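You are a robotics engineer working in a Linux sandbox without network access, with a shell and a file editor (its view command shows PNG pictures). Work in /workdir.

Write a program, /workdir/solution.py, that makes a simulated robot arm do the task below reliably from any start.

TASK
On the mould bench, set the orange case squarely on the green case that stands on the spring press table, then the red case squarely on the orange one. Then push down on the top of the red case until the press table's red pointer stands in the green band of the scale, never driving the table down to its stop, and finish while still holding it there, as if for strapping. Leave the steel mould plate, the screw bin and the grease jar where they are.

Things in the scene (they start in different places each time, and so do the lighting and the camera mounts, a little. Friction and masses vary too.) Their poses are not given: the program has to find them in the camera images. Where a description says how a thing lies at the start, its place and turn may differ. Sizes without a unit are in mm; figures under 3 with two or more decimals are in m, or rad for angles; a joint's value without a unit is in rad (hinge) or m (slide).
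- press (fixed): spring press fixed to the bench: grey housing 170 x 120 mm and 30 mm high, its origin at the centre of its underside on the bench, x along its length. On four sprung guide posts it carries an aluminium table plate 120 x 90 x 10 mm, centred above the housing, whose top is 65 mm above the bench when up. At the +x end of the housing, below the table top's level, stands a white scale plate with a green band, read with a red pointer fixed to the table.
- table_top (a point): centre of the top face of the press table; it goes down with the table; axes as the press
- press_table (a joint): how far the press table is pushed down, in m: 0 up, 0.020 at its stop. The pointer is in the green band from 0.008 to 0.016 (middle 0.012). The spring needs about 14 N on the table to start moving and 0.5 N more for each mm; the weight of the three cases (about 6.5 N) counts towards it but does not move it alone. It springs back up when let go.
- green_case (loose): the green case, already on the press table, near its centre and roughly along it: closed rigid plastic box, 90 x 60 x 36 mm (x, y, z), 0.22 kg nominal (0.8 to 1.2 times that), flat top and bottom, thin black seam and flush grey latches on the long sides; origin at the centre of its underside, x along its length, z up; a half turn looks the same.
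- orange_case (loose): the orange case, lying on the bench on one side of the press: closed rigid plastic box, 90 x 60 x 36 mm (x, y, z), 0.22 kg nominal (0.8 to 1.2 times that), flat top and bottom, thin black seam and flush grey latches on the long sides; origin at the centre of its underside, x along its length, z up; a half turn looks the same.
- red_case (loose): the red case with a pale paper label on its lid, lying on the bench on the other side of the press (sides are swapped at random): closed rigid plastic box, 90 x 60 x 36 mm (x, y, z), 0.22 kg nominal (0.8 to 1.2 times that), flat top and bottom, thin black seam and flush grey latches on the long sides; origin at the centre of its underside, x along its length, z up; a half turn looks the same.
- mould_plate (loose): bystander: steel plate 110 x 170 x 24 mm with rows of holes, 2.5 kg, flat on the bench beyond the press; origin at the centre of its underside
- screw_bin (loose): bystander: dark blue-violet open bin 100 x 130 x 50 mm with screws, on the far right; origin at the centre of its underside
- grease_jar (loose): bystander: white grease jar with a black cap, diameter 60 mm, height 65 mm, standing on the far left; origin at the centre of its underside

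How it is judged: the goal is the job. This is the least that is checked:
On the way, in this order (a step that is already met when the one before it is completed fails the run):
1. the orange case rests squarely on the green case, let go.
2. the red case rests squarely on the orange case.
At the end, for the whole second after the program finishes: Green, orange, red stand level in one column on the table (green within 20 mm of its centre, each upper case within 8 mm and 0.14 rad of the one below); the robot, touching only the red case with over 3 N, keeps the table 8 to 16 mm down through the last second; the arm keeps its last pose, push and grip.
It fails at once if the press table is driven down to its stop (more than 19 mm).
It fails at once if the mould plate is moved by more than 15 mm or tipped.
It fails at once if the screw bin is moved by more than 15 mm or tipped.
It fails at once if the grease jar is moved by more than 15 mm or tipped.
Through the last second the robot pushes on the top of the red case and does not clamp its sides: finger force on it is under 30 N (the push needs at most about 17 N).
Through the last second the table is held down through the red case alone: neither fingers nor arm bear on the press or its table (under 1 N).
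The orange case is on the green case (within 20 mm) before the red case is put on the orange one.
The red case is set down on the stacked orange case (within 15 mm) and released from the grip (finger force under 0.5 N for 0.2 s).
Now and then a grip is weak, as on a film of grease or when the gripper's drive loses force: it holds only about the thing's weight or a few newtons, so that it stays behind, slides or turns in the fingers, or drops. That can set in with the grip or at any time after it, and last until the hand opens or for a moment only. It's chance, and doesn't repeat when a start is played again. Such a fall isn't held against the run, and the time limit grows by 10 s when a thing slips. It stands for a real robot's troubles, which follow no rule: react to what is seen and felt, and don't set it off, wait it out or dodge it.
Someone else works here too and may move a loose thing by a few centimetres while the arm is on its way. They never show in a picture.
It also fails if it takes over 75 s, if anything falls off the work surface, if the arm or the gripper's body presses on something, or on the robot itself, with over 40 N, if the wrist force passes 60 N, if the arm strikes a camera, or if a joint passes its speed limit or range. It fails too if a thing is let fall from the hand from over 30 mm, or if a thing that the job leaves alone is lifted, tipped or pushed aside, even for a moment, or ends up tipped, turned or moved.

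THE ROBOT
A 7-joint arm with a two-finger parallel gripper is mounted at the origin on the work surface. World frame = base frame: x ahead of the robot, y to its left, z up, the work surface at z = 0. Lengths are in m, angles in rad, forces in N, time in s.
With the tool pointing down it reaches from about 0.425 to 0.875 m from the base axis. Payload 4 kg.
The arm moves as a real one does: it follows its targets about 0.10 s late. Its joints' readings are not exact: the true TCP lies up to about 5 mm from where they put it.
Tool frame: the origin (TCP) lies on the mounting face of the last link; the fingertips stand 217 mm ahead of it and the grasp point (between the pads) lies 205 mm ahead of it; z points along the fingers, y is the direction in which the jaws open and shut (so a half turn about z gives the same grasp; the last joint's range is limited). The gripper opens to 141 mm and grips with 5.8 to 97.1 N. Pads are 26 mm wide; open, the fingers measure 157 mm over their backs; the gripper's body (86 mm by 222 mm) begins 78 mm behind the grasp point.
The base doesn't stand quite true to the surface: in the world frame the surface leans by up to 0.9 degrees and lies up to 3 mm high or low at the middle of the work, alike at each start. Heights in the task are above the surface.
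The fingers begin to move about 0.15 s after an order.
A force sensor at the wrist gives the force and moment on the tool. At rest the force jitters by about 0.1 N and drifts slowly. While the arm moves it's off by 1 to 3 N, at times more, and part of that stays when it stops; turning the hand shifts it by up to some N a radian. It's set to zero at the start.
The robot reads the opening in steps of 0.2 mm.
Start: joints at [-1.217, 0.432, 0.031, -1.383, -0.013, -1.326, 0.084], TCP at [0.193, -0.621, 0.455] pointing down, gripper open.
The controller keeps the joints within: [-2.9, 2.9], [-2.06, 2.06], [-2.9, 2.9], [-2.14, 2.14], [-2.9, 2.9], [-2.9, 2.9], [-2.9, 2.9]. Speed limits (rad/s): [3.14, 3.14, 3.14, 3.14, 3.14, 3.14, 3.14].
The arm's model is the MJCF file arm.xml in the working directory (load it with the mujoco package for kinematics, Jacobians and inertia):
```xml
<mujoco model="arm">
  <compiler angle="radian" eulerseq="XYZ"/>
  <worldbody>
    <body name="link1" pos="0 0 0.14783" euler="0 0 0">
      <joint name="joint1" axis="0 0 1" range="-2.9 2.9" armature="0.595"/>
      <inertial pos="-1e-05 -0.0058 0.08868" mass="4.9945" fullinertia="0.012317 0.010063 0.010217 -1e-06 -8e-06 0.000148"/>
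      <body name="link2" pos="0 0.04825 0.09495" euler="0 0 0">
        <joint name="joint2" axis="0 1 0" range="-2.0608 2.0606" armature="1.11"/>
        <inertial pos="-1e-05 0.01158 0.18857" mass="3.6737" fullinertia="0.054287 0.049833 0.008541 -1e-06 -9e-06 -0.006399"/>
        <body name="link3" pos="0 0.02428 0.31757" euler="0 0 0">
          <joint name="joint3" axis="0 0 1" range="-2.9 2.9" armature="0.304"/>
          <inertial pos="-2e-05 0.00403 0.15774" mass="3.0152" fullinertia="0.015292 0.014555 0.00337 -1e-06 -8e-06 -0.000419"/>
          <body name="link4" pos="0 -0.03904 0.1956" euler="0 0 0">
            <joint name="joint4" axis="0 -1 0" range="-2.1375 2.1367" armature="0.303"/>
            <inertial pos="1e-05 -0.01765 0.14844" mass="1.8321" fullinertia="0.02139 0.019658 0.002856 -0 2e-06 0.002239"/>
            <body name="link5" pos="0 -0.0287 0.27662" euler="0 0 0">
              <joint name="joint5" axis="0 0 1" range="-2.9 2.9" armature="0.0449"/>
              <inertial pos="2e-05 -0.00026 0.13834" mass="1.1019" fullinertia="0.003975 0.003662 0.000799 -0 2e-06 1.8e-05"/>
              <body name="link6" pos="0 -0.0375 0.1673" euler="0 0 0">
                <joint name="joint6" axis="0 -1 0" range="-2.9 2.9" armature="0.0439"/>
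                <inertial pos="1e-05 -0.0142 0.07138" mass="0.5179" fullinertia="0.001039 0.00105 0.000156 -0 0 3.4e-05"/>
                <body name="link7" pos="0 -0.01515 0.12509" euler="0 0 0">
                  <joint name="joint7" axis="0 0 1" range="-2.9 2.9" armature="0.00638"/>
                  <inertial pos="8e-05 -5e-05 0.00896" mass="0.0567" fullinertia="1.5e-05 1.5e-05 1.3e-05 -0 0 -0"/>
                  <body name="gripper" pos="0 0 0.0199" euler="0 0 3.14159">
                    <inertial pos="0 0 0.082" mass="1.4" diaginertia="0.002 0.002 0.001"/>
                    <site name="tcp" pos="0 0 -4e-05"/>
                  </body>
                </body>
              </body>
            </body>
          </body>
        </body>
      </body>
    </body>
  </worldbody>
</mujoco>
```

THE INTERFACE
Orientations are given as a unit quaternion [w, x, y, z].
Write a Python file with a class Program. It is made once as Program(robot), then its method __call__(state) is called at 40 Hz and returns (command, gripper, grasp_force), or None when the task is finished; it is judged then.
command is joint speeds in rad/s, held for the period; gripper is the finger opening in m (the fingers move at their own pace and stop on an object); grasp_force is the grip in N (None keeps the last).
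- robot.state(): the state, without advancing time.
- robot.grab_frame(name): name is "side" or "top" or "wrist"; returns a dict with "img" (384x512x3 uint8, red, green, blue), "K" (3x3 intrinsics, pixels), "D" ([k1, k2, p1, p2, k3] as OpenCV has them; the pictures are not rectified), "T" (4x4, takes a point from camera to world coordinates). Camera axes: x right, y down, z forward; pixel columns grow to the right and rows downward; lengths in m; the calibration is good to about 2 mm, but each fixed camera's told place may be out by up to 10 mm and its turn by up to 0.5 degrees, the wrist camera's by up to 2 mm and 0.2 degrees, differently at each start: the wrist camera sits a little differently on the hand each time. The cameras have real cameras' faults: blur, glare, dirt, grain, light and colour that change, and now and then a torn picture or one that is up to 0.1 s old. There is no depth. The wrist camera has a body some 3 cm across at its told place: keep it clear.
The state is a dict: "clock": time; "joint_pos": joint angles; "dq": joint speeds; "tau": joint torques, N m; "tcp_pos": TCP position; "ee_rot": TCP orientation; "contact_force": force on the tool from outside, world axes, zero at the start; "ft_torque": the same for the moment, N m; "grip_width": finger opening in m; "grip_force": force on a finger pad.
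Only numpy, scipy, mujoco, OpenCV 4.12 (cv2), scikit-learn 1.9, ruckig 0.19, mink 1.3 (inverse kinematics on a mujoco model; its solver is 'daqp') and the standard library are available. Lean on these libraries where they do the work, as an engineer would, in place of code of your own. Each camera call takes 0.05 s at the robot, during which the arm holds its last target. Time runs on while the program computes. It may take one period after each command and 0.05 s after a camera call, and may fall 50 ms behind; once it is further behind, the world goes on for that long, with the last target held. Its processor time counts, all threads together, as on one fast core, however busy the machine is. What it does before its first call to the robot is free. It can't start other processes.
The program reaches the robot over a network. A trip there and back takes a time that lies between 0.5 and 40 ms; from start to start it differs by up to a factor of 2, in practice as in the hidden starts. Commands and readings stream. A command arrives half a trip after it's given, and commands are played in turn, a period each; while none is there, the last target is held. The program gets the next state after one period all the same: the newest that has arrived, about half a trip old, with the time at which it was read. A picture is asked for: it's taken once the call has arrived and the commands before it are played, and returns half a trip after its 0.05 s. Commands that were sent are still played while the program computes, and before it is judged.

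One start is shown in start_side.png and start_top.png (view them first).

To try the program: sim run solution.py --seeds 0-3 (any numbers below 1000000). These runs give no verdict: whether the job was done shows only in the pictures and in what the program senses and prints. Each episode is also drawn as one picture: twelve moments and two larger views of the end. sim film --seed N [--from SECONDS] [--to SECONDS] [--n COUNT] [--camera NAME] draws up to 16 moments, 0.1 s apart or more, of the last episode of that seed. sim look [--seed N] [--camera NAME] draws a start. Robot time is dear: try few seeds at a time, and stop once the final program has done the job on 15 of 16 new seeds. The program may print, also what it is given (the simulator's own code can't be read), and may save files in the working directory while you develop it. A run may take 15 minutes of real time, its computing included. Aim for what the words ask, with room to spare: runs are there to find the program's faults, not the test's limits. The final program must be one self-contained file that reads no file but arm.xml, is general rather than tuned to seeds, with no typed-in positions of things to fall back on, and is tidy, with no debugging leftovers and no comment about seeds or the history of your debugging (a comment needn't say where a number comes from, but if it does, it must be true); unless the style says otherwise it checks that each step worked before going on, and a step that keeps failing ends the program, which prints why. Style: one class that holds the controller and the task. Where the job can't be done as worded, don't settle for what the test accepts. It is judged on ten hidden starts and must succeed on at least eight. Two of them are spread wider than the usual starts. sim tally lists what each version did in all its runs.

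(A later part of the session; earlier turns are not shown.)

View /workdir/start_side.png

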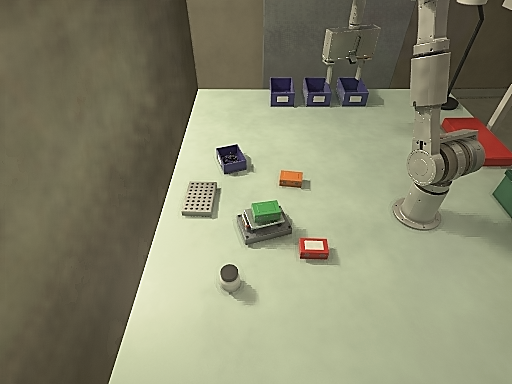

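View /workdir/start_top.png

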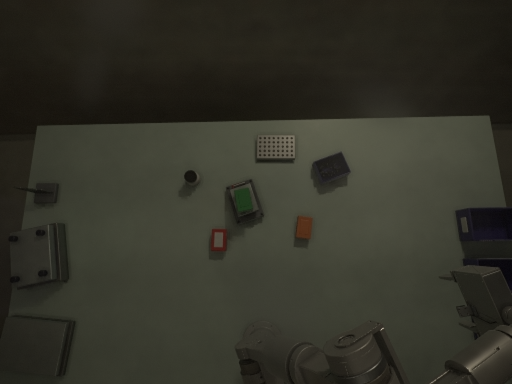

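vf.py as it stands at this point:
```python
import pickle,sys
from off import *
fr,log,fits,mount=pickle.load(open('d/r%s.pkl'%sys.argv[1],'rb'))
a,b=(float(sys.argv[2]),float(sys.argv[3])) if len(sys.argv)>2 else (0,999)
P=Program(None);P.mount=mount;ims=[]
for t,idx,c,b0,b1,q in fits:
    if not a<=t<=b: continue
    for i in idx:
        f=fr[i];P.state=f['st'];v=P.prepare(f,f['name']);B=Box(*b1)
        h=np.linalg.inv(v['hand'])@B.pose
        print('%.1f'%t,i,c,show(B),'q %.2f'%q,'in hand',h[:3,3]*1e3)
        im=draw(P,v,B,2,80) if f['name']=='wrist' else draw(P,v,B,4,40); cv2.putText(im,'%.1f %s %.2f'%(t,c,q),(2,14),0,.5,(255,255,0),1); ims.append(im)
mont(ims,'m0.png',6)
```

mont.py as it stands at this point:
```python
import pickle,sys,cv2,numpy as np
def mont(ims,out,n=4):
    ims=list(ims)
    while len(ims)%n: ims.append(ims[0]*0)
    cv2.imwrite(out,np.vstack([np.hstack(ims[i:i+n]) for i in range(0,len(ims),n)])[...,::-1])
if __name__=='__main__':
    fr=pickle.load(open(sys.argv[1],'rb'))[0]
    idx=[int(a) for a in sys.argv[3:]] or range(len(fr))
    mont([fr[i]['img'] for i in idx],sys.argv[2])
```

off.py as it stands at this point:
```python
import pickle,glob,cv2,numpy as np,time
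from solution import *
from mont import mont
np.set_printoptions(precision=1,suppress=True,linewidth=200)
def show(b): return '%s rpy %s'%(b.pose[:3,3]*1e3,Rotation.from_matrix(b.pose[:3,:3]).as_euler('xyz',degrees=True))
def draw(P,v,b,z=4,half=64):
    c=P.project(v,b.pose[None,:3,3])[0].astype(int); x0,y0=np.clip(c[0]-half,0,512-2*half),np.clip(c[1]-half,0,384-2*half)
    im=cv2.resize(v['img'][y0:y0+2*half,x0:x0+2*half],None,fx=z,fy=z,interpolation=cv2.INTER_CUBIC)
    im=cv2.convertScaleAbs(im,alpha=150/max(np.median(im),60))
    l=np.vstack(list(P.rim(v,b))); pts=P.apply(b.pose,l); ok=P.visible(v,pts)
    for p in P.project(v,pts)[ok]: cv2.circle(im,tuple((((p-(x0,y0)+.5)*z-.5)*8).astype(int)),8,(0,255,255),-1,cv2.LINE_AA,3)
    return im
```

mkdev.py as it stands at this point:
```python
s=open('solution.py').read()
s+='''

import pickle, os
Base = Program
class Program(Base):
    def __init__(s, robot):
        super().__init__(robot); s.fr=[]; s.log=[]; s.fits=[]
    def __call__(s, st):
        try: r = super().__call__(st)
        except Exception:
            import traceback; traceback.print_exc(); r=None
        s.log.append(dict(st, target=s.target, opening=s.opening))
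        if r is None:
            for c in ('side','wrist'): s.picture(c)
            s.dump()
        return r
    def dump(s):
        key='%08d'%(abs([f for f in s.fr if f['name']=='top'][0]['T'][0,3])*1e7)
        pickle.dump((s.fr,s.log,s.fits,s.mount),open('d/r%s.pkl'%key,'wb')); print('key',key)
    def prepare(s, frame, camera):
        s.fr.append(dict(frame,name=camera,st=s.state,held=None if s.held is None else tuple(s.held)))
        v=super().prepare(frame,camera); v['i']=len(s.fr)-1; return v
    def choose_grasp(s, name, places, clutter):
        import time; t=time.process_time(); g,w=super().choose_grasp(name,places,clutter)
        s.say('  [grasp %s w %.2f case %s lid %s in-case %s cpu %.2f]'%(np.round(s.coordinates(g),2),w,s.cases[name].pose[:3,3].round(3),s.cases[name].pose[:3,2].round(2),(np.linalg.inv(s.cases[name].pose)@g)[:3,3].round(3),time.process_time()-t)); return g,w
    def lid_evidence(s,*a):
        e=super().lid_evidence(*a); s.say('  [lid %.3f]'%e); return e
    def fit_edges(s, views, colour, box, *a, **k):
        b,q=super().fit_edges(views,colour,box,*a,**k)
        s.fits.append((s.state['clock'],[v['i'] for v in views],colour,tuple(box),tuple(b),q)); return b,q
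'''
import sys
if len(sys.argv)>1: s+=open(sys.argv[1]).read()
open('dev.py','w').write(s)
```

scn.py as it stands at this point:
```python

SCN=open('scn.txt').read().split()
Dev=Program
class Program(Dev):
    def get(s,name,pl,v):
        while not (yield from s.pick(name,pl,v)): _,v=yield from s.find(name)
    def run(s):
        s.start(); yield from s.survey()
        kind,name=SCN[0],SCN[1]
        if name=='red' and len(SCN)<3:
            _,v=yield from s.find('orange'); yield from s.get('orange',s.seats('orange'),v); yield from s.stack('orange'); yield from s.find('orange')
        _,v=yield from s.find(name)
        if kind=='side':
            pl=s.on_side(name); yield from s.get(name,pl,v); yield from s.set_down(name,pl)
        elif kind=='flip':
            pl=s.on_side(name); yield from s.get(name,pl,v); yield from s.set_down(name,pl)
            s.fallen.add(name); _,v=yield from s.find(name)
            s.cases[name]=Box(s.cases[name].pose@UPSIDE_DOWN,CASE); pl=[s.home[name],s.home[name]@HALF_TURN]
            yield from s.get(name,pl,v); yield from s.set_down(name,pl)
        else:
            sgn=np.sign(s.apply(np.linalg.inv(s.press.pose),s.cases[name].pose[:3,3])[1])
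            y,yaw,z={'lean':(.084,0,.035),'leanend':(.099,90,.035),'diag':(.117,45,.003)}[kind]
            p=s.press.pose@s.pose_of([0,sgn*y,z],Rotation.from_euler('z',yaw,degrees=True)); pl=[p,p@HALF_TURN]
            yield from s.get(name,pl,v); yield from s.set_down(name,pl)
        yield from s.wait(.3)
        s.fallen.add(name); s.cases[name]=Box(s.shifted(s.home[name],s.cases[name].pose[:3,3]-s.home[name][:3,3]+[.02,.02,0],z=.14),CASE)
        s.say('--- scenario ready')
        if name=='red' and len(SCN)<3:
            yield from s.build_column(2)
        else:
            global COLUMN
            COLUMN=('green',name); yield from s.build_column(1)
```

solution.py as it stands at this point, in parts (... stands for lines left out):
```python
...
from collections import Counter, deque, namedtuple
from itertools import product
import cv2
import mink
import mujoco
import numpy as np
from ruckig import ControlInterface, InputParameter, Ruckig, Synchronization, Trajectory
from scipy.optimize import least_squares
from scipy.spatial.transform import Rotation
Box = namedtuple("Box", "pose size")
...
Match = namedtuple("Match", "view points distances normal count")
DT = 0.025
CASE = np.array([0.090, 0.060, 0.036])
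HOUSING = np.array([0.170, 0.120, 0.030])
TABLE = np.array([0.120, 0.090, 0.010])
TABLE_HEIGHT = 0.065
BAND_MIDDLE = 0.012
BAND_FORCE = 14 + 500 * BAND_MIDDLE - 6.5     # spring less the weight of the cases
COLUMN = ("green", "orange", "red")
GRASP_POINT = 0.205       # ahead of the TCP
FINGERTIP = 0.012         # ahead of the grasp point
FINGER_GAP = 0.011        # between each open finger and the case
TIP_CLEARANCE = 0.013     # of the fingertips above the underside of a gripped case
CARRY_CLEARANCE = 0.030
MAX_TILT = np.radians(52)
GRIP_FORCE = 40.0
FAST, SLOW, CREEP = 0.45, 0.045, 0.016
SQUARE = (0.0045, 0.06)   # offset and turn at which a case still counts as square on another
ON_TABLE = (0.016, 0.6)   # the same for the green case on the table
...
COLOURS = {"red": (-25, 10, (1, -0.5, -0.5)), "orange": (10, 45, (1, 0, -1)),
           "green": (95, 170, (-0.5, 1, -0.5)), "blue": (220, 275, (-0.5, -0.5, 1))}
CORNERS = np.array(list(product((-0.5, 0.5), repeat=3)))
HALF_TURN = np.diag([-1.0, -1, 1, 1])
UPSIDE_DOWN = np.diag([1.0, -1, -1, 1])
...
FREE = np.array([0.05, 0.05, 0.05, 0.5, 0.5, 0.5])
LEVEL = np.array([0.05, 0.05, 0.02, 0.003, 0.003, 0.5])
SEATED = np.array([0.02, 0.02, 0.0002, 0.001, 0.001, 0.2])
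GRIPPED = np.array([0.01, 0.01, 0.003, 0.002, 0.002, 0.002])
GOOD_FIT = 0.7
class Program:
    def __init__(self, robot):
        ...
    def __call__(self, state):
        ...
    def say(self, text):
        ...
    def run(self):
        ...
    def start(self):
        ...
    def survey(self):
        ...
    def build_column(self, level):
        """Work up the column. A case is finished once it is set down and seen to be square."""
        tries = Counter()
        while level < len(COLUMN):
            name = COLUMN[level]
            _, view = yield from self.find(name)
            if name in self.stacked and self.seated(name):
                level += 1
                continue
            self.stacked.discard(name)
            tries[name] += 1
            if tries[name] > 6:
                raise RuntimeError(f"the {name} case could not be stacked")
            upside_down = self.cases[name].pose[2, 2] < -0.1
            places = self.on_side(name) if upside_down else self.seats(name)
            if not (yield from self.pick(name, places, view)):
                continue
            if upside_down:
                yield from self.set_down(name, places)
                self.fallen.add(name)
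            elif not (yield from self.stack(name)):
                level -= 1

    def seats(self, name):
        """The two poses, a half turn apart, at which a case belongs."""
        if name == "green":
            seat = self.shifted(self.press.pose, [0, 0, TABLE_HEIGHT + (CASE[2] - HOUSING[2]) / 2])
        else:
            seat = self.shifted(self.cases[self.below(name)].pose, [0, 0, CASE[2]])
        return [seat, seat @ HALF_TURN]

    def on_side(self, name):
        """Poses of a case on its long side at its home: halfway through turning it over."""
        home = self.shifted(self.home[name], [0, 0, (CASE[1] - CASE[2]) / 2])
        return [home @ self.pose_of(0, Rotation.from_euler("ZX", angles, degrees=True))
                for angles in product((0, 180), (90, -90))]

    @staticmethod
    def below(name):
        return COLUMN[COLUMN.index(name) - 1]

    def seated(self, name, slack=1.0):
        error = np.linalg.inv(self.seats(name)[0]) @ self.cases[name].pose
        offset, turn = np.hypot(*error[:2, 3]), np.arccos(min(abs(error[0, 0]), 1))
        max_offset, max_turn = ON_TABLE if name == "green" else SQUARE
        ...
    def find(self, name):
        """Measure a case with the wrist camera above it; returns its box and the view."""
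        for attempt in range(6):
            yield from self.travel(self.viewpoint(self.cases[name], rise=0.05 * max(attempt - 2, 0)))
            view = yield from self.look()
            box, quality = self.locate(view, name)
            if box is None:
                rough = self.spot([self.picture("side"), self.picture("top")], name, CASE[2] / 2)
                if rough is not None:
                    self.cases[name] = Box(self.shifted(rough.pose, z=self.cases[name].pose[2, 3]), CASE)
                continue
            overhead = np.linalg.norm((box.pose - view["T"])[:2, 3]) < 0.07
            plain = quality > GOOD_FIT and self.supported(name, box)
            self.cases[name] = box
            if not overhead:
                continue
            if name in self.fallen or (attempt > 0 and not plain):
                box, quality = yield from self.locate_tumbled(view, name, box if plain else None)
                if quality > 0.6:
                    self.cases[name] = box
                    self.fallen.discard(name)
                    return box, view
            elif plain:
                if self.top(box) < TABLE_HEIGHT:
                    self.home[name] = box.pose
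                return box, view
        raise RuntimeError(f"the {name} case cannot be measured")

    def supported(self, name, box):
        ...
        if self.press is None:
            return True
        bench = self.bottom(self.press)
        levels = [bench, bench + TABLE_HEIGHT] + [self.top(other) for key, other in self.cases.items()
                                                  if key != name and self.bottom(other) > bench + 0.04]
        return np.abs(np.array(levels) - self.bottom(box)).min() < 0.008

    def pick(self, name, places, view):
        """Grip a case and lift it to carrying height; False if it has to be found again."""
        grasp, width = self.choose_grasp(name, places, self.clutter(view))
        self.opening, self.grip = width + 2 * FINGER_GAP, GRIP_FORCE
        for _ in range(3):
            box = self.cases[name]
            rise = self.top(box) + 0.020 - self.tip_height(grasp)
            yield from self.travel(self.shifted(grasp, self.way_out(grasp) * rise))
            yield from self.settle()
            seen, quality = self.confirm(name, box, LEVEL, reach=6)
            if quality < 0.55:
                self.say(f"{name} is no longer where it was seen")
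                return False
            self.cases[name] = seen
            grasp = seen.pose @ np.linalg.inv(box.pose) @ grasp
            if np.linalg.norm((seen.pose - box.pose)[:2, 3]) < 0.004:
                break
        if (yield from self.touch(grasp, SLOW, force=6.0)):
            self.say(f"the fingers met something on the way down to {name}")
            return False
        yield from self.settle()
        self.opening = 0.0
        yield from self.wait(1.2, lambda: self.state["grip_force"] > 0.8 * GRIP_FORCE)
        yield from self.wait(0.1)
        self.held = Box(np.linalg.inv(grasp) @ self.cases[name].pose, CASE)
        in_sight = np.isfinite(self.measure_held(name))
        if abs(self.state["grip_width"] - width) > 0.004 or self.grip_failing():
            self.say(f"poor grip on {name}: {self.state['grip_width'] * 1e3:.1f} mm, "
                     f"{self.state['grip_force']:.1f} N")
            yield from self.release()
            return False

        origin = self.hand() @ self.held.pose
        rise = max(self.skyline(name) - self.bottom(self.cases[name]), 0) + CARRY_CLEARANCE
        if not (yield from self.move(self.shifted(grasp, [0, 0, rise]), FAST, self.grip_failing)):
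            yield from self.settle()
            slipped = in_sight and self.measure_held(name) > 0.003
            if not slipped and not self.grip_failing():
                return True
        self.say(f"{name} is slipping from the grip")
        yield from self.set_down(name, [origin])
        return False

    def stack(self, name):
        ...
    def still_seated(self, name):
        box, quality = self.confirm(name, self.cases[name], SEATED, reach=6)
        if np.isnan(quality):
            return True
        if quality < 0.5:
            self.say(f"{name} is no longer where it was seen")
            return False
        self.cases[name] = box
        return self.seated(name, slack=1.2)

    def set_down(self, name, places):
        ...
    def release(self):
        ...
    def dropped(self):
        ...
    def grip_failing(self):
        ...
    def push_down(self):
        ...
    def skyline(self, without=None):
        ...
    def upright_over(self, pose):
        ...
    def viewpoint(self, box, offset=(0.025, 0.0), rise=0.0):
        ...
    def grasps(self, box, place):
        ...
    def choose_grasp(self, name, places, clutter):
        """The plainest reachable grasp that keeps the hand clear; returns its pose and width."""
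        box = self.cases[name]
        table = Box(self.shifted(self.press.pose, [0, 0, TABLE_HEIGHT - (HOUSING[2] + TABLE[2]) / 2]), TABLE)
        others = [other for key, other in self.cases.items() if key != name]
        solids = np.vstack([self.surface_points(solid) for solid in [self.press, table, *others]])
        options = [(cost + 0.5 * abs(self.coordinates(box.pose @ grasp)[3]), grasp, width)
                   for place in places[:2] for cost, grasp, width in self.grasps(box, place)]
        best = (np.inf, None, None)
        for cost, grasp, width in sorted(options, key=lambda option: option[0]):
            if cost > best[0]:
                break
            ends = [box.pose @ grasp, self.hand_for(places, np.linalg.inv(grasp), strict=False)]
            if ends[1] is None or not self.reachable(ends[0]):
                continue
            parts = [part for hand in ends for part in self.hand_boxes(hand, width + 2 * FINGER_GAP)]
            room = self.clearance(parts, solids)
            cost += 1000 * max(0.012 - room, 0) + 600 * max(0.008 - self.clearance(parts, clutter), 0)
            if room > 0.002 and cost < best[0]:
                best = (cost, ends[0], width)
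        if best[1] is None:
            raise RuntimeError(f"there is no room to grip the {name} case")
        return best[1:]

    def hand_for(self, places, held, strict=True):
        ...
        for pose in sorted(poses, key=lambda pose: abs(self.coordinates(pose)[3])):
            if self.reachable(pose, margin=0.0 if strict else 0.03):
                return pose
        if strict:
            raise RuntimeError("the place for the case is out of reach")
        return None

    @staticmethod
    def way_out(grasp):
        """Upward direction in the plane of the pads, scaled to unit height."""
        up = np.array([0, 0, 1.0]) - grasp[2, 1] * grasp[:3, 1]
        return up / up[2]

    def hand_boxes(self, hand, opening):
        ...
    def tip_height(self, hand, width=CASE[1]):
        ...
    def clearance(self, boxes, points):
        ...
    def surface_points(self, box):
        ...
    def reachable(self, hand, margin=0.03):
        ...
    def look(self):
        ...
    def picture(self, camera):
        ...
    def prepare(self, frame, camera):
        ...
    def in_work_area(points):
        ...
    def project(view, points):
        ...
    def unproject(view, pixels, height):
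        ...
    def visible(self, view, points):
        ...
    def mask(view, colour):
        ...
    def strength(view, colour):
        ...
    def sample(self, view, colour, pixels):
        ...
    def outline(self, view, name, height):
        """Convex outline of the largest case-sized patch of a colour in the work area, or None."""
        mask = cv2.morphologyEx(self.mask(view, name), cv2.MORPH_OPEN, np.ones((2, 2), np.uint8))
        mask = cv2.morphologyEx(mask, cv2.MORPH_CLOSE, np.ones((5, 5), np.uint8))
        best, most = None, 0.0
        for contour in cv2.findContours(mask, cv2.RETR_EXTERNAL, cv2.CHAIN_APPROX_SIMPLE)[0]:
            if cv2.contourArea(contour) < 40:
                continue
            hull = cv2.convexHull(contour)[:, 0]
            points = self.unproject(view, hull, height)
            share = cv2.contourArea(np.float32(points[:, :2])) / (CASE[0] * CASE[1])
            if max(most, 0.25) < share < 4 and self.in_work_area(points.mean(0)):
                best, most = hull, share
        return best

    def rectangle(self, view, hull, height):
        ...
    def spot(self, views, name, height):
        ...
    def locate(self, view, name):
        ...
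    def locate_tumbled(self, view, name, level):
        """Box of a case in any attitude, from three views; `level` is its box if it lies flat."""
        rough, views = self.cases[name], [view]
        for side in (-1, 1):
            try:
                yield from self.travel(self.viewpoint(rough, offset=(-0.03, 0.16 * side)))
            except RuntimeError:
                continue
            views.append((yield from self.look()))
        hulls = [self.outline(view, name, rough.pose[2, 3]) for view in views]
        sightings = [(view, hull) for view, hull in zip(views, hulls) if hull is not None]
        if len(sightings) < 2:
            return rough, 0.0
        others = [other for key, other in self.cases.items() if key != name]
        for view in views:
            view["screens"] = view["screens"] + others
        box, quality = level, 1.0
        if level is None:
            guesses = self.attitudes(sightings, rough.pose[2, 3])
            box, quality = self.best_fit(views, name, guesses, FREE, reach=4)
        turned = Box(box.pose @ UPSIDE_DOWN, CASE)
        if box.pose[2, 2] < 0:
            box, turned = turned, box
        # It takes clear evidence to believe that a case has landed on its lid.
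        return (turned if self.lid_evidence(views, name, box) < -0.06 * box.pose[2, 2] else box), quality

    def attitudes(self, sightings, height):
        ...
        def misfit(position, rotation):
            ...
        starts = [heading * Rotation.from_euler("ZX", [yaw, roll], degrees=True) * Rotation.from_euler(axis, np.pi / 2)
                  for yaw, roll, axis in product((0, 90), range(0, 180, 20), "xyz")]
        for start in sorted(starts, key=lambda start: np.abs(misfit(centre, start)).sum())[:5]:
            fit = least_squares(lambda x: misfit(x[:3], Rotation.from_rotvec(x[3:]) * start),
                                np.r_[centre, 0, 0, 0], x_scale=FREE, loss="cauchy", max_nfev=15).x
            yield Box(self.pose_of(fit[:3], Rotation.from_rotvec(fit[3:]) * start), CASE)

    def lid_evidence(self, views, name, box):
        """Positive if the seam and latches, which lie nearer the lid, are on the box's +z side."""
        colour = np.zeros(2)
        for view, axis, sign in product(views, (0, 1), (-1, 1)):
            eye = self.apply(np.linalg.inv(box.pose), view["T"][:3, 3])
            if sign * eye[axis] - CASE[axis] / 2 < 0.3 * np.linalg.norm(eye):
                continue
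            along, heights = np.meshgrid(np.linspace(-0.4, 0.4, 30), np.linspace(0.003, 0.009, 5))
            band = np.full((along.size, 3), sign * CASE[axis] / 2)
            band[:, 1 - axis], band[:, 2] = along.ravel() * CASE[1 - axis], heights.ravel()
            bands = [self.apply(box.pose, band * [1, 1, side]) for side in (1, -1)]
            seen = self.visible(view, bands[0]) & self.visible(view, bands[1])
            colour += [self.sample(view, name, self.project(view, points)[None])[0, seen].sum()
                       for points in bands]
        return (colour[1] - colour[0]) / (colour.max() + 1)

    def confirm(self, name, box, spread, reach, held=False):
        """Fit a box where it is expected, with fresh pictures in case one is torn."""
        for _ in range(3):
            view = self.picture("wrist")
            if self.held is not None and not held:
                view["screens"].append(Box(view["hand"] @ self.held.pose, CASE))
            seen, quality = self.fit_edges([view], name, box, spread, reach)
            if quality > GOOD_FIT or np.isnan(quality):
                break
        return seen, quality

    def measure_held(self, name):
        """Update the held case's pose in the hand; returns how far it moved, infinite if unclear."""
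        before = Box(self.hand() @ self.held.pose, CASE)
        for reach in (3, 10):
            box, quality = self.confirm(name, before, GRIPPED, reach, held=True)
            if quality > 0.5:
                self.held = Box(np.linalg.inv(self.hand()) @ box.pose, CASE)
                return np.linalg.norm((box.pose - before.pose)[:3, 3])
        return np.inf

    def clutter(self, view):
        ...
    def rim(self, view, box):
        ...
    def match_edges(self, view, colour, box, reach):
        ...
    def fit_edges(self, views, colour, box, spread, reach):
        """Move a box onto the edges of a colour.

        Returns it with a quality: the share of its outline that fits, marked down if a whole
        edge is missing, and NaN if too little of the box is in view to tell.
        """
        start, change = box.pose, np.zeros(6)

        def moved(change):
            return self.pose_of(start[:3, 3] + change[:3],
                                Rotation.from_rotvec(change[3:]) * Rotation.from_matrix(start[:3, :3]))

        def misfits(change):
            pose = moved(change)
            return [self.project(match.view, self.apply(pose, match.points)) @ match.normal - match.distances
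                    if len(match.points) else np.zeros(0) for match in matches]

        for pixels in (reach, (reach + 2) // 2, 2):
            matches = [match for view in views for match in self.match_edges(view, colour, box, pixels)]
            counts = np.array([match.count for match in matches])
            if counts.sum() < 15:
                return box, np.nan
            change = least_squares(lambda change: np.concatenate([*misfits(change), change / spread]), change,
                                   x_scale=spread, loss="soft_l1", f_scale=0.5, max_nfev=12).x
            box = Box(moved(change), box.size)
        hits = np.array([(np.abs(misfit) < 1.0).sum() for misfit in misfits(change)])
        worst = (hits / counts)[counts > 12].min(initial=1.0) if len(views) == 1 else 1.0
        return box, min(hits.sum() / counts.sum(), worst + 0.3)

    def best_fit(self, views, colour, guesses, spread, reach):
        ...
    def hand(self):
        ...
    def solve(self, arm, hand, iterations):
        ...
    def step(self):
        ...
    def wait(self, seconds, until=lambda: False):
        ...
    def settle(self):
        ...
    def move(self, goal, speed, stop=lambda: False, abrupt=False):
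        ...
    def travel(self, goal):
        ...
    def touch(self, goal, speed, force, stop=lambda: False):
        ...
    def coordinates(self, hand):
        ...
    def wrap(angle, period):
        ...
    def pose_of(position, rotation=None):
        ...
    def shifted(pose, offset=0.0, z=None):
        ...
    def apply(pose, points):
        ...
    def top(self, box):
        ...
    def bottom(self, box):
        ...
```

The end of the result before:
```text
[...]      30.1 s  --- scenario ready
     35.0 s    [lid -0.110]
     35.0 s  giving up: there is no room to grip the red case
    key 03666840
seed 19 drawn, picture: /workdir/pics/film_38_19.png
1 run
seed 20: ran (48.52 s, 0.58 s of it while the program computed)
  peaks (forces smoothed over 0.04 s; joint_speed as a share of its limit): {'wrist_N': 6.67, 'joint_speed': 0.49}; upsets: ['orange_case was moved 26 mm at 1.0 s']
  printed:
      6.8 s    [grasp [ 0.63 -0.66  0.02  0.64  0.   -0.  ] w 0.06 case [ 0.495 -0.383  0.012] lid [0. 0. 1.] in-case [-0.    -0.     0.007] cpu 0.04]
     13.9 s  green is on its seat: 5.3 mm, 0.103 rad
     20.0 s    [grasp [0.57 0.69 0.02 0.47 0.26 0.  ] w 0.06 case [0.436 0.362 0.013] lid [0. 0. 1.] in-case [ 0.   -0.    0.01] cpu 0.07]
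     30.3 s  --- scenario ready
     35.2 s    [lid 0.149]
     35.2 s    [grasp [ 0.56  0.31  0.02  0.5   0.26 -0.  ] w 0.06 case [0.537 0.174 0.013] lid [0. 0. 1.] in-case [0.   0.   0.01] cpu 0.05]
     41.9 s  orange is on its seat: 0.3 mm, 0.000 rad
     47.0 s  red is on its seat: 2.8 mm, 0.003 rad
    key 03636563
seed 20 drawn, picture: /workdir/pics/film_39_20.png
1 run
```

```bash
cd /workdir; python vf.py 03391238 19 36; cp m0.png m1.png; python vf.py 03666840 30 36; python - <<'E'
import pickle
from mont import mont
fr=pickle.load(open('d/r03666840.pkl','rb'))[0]
mont([f['img'] for f in fr[-5:-1]],'m2.png')
fr=pickle.load(open('d/r03407811.pkl','rb'))[0]
E
python vf.py 03407811 5 9
```

View /workdir/m1.png

View /workdir/m2.png

```text
21.7 9 orange [491.6 272.6  37.4] rpy [ 0.   0.  28.3] q 0.30 in hand [ 23.1  22.2 160.8]
21.7 9 orange [497.2 294.4 140. ] rpy [ 0.   0.  27.7] q 0.00 in hand [38.1  5.4 58.2]
21.7 9 orange [507.8 306.  139.8] rpy [ 0.   0.  28.1] q 0.09 in hand [53.   0.1 58.4]
24.7 9 orange [485.7 284.2  26.9] rpy [91.3  0.2 27.8] q 0.56 in hand [ 23.3   9.2 171.4]
24.7 10 orange [485.7 284.2  26.9] rpy [91.3  0.2 27.8] q 0.56 in hand [108.7 157.1 108. ]
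24.7 11 orange [485.7 284.2  26.9] rpy [91.3  0.2 27.8] q 0.56 in hand [ 108.  -161.5  108.3]
24.7 9 orange [485.7 284.2  26.9] rpy [  88.8   -0.2 -152.2] q 0.55 in hand [ 23.3   9.2 171.3]
24.7 10 orange [485.7 284.2  26.9] rpy [  88.8   -0.2 -152.2] q 0.55 in hand [108.7 157.1 108. ]
24.7 11 orange [485.7 284.2  26.9] rpy [  88.8   -0.2 -152.2] q 0.55 in hand [ 108.  -161.5  108.2]
24.7 9 orange [485.7 284.2  26.9] rpy [  88.7   -0.2 -152.2] q 0.57 in hand [ 23.3   9.2 171.3]
24.7 10 orange [485.7 284.2  26.9] rpy [  88.7   -0.2 -152.2] q 0.57 in hand [108.7 157.1 108. ]
24.7 11 orange [485.7 284.2  26.9] rpy [  88.7   -0.2 -152.2] q 0.57 in hand [ 108.  -161.5  108.2]
24.7 9 orange [485.5 284.4  26.8] rpy [-88.3   0.3  27.8] q 0.64 in hand [ 23.2   9.  171.4]
24.7 10 orange [485.5 284.4  26.8] rpy [-88.3   0.3  27.8] q 0.64 in hand [108.6 156.9 108. ]
24.7 11 orange [485.5 284.4  26.8] rpy [-88.3   0.3  27.8] q 0.64 in hand [ 107.9 -161.7  108.3]
24.7 9 orange [485.7 284.3  26.8] rpy [91.3  0.2 27.8] q 0.58 in hand [ 23.3   9.2 171.4]
24.7 10 orange [485.7 284.3  26.8] rpy [91.3  0.2 27.8] q 0.58 in hand [108.7 157.1 108. ]
24.7 11 orange [485.7 284.3  26.8] rpy [91.3  0.2 27.8] q 0.58 in hand [ 108.  -161.5  108.3]
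27.4 12 orange [485.6 283.3  21.9] rpy [91.7  0.3 28.2] q 1.00 in hand [-45.6  -0.4  59.3]
29.9 13 orange [485.2 282.3  24.7] rpy [91.7  0.3 28.2] q 0.99 in hand [ 9.8 -0.6  6.9]
31.0 14 orange [484.3 282.6 156.7] rpy [91.8  0.5 28.1] q 0.99 in hand [10.  -0.6  7.6]
33.5 15 orange [606.   54.8 142. ] rpy [ 0.1 -0.1 -1.2] q 0.97 in hand [ 9.8 -0.4 10.9]
33.5 16 green [607.4  71.4  76.9] rpy [ -0.   -0.  177.5] q 0.30 in hand [67.2  0.6 45.4]
33.5 17 green [607.3  71.6  76.9] rpy [ -0.   -0.  177.3] q 0.37 in hand [66.9  0.6 45.4]
33.5 18 green [607.3  71.9  76.9] rpy [ -0.   -0.  177.4] q 0.30 in hand [66.7  0.6 45.5]
32.1 14 red [515.2 -59.5  11.4] rpy [-0.   0.  72.4] q 1.00 in hand [  9.4   0.5 187.1]
32.1 14 red [526.5 -39.2 140. ] rpy [ 0.   0.  72.7] q 0.00 in hand [32.6 -1.6 58.4]
32.1 14 red [539.4 -28.9 129.8] rpy [ 0.  -0.  72.1] q 0.30 in hand [48.3  3.3 68.7]
6.3 3 orange [441.6 330.4  13.9] rpy [ -0.   -0.  171.8] q 1.00 in hand [ 58.8   1.3 122. ]
6.3 3 orange [441.6 330.4  13.8] rpy [ -0.   -0.  171.8] q 1.00 in hand [ 58.8   1.3 122. ]
6.3 3 orange [432.7 331.6  13.5] rpy [ 0.   0.  -8.2] q 0.30 in hand [ 49.8   1.7 122.4]
```

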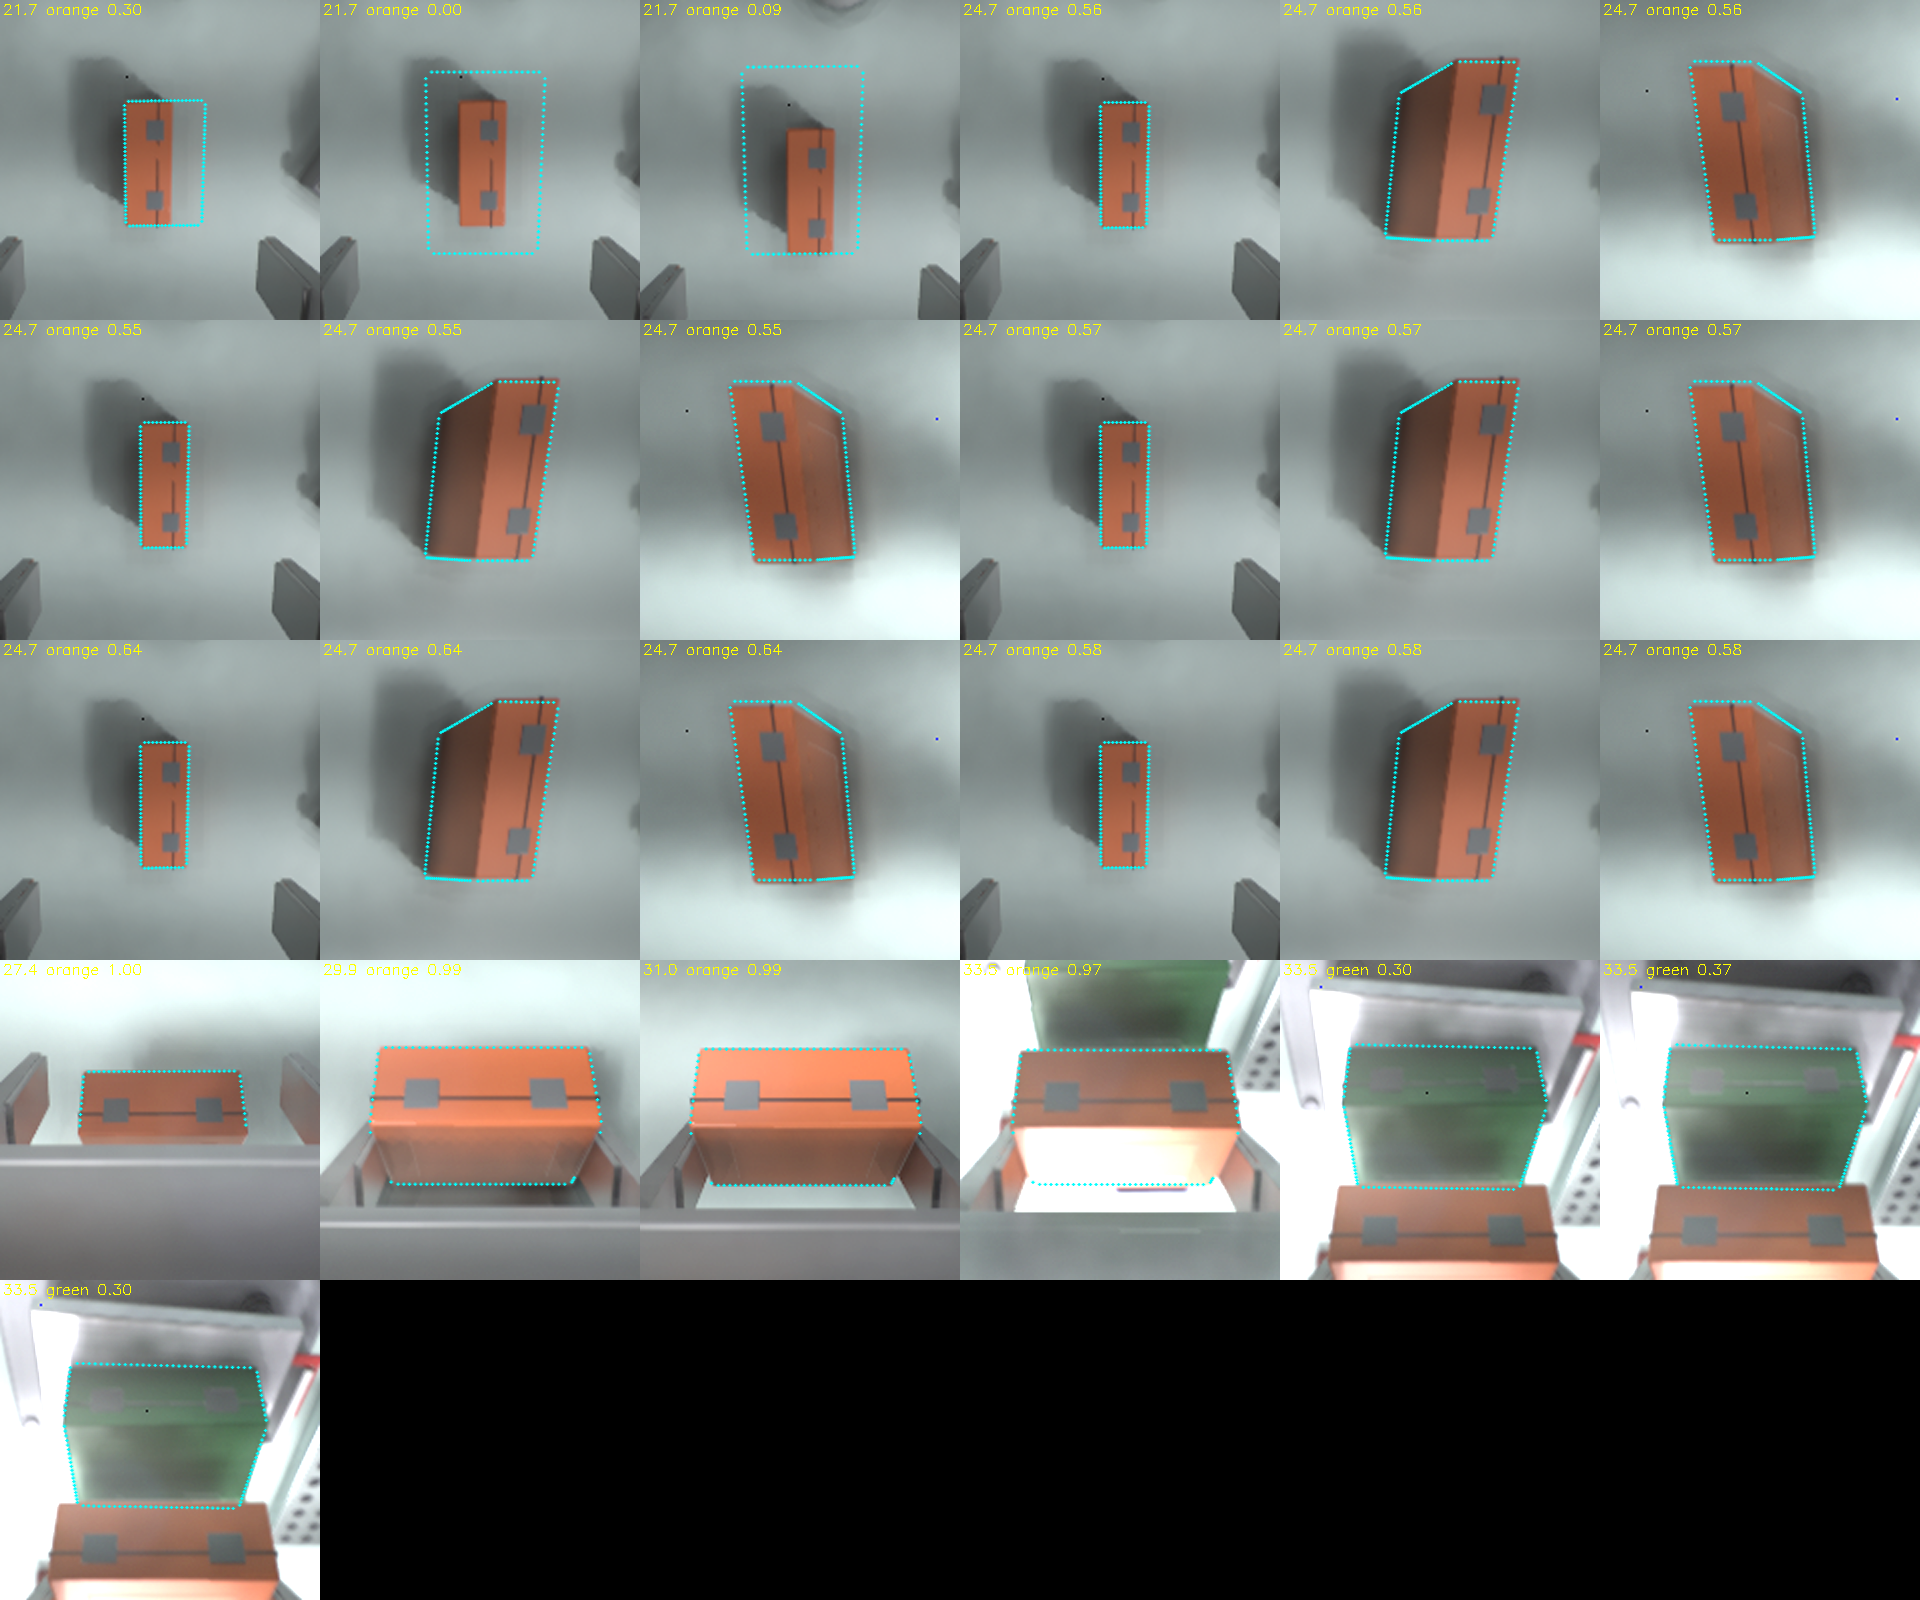

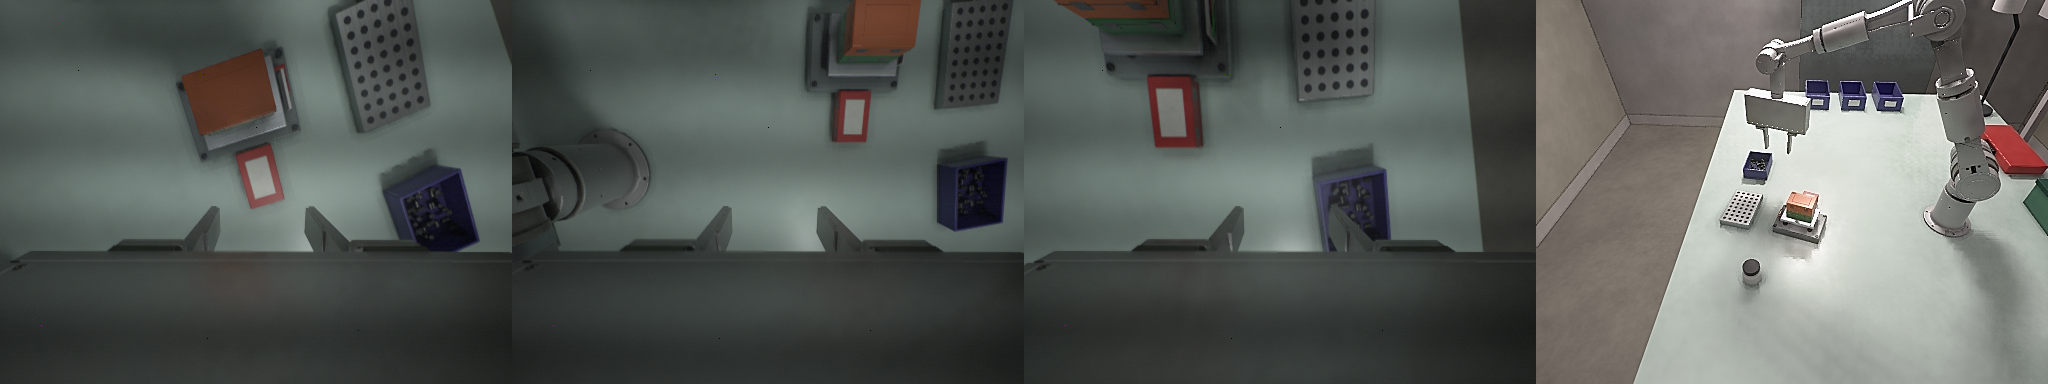

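```bash
cd /workdir; python - <<'E'
s=open('solution.py').read()
def between(a,b,new):
    global s
    i=s.index(a); j=s.index(b,i); s=s[:i]+new+s[j:]
def rep(a,b):
    global s
    assert s.count(a)==1,(a,s.count(a)); s=s.replace(a,b)
between('            upside_down = self.cases','    def seats(','''            # A case that cannot go straight to its seat, as one on its lid, is first laid on its side.
            clutter = self.clutter(view)
            direct = self.choose_grasp(name, self.seats(name), clutter)
            grasp = direct or self.choose_grasp(name, self.on_side(name), clutter)
            if grasp is None:
                raise RuntimeError(f"there is no room to grip the {name} case")
            if not (yield from self.pick(name, *grasp)):
                continue
            if direct is None:
                yield from self.set_down(name, self.on_side(name))
                self.fallen.add(name)
            elif not (yield from self.stack(name)):
                level -= 1

''')
between('    def on_side(','    @staticmethod\n    def below','''    def on_side(self, name):
        """Poses of a case on its long side at its home, end on to the arm, which can lean either way."""
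        centre = self.home[name][:3, 3] + [0, 0, (CASE[1] - CASE[2]) / 2]
        azimuth = np.arctan2(centre[1], centre[0])
        return [self.pose_of(centre, Rotation.from_euler("ZX", [azimuth + yaw, roll]))
                for yaw, roll in product((0, np.pi), (np.pi / 2, -np.pi / 2))]

''')
rep('def pick(self, name, places, view):','def pick(self, name, grasp, width):')
rep('''        grasp, width = self.choose_grasp(name, places, self.clutter(view))
''','')
rep('''        if best[1] is None:
            raise RuntimeError(f"there is no room to grip the {name} case")
        return best[1:]
''','''        return best
''')
rep('''        best = (np.inf, None, None)
''','''        best, least = None, np.inf
''')
rep("if cost > best[0]:","if cost > least:")
rep('''cost < best[0]:
                best = (cost, ends[0], width)''','''cost < least:
                best, least = (ends[0], width), cost''')
rep("keeps the hand clear; returns its pose and width.","keeps the hand clear, as (pose, width), or None.")
rep('''        box, quality = self.confirm(name, self.cases[name], SEATED, reach=6)
        if np.isnan(quality):
''','''        """Check the case under the held one, where the camera has a fair view of it."""
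        box, quality = self.confirm(name, self.cases[name], SEATED, reach=6)
        if np.isnan(quality) or self.target[2, 2] > -np.cos(np.radians(35)):
''')
rep("if quality > 0.6:\n                    self.cases","if quality > 0.5:\n                    self.cases")
rep("offset=(-0.03, 0.16 * side)","offset=(-0.03, 0.2 * side)")
rep("< -0.06 * box.pose[2, 2]","< -0.25 * box.pose[2, 2]")
between('    def lid_evidence','    def confirm','''    def lid_evidence(self, views, name, box):
        """From -1 to 1: whether the lid, with the seam near it and any label on it, is on the +z side."""
        votes, weights = [0.0], [0.1]
        for view, axis, sign in product(views, range(3), (-1, 1)):
            eye = self.apply(np.linalg.inv(box.pose), view["T"][:3, 3])
            facing = (sign * eye[axis] - CASE[axis] / 2) / np.linalg.norm(eye)
            if facing < 0.3 or (axis == 2 and name != "red"):
                continue
            along, across = [other for other in range(3) if other != axis]
            grid = np.full((25, 20, 3), sign * CASE[axis] / 2)
            grid[..., across] = np.linspace(-1, 1, 25)[:, None] * (0.012 if axis < 2 else 0.026)
            grid[..., along] = np.linspace(-0.3, 0.3, 20) * CASE[along]
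            points = self.apply(box.pose, grid.reshape(-1, 3))
            if self.visible(view, points).mean() < 0.8:
                continue
            profile = self.sample(view, name, self.project(view, points).reshape(25, 20, 2)).mean(1)
            if profile.max() < 0.1:
                continue
            profile /= profile.max()
            if axis < 2:
                votes.append(profile[:11].min() - profile[-11:].min())
                weights.append(facing)
            else:
                votes.append(sign * (1 - 2 * np.clip(profile[9:16].mean(), 0, 1)))
                weights.append(3 * facing)
        return np.average(votes, weights=weights)

''')
rep('''        hits = np.array([(np.abs(misfit) < 1.0).sum() for misfit in misfits(change)])
        worst = (hits / counts)[counts > 12].min(initial=1.0) if len(views) == 1 else 1.0
        return box, min(hits.sum() / counts.sum(), worst + 0.3)''','''        single = len(views) == 1
        hits = np.array([(np.abs(misfit) < (1.0 if single else 1.5)).sum() for misfit in misfits(change)])
        worst = (hits / counts)[counts > 12].min(initial=1.0) if single else 1.0
        return box, min(hits.sum() / counts.sum(), worst + 0.3)''')
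rep('''            if name in self.fallen or (attempt > 0 and not plain):''','''            if name in self.fallen or (attempt > 1 and not plain):''')
open('solution.py','w').write(s)
s=open('mkdev.py').read()
s=s.replace("g,w=super().choose_grasp(name,places,clutter)\n","r=super().choose_grasp(name,places,clutter)\n        if r is None: s.say('  [no grasp]'); return None\n        g,w=r\n")
open('mkdev.py','w').write(s)
s=open('scn.py').read()
s=s.replace("s.pick(name,pl,v)","s.pick(name,*s.choose_grasp(name,pl,s.clutter(v)))")
open('scn.py','w').write(s)
E
cat > e.py <<'E'
from off import *
for key,name in (('03666840','red'),('03636563','red'),('03391238','orange'),('03667926','orange')):
    fr,log,fits,mount=pickle.load(open('d/r%s.pkl'%key,'rb')); P=Program(None);P.mount=mount
    multi=[f for f in fits if len(f[1])>1]
    if multi: f=max(multi,key=lambda f:f[5]); idx=f[1]
    else:
        f=max([f for f in fits if f[0]>30 and f[0]<33.5],key=lambda f:f[5]); idx=[f[1][0]+k for k in range(3)]
    vs=[]
    for i in idx: P.state=fr[i]['st']; vs.append(P.prepare(fr[i],'wrist'))
    b=Box(*f[4]); b2,q=P.fit_edges(vs,name,b,FREE,4); print(key,show(b),P.lid_evidence(vs,name,b),'|',show(b2),q,P.lid_evidence(vs,name,b2))
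E
python e.py; python vf.py 03528935 8 14 >/dev/null; cp m0.png m1.png;  python vf.py 03667926 22 34 | grep -v "^23"
```

View /workdir/m1.png

```text
03666840 [515.2 -59.5  11.4] rpy [-0.   0.  72.4] 0.7290119392538386 | [514.  -59.3  12.9] rpy [ 4.7  0.6 72.3] 0.968944099378882 0.7253858762917349
03636563 [536.9 174.2  13.4] rpy [-0.   0.  46.4] 0.7743107452320233 | [536.5 175.4  15.6] rpy [ 4.7  0.2 45.9] 0.811046511627907 0.8096190348225403
03391238 [485.5 284.4  26.8] rpy [-88.3   0.3  27.8] -0.3773153397325735 | [484.8 284.7  26.4] rpy [-86.7   0.9  28. ] 0.7239263803680982 -0.37744602281400813
03667926 [563.  -10.9  30.4] rpy [-144.9   -0.1  174.6] -0.15013947668262262 | [563.  -10.9  30.4] rpy [-144.9   -0.1  174.6] 0.8691860465116279 -0.14962383423669956
25.8 10 orange [562.3 -11.6  27. ] rpy [ 35.1  -0.1 175.1] q 0.98 in hand [ -0.6  -3.2 112.2]
28.6 11 orange [562.3  -9.4  27.1] rpy [ 35.1  -0.1 175.3] q 0.95 in hand [-0.3 -0.6 17.7]
29.9 12 orange [561.5 -11.5 155.9] rpy [ 35.1  -0.2 175.1] q 0.98 in hand [-0.6 -0.4 19.2]
31.6 13 orange [ 528.4 -102.   153. ] rpy [ -0.1   0.1 176.6] q 0.80 in hand [ 0.6 -0.2 19.7]
31.6 14 green [ 545.9 -105.7   77.6] rpy [  0.    0.  176.2] q 1.00 in hand [18.1  2.6 95.2]
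```

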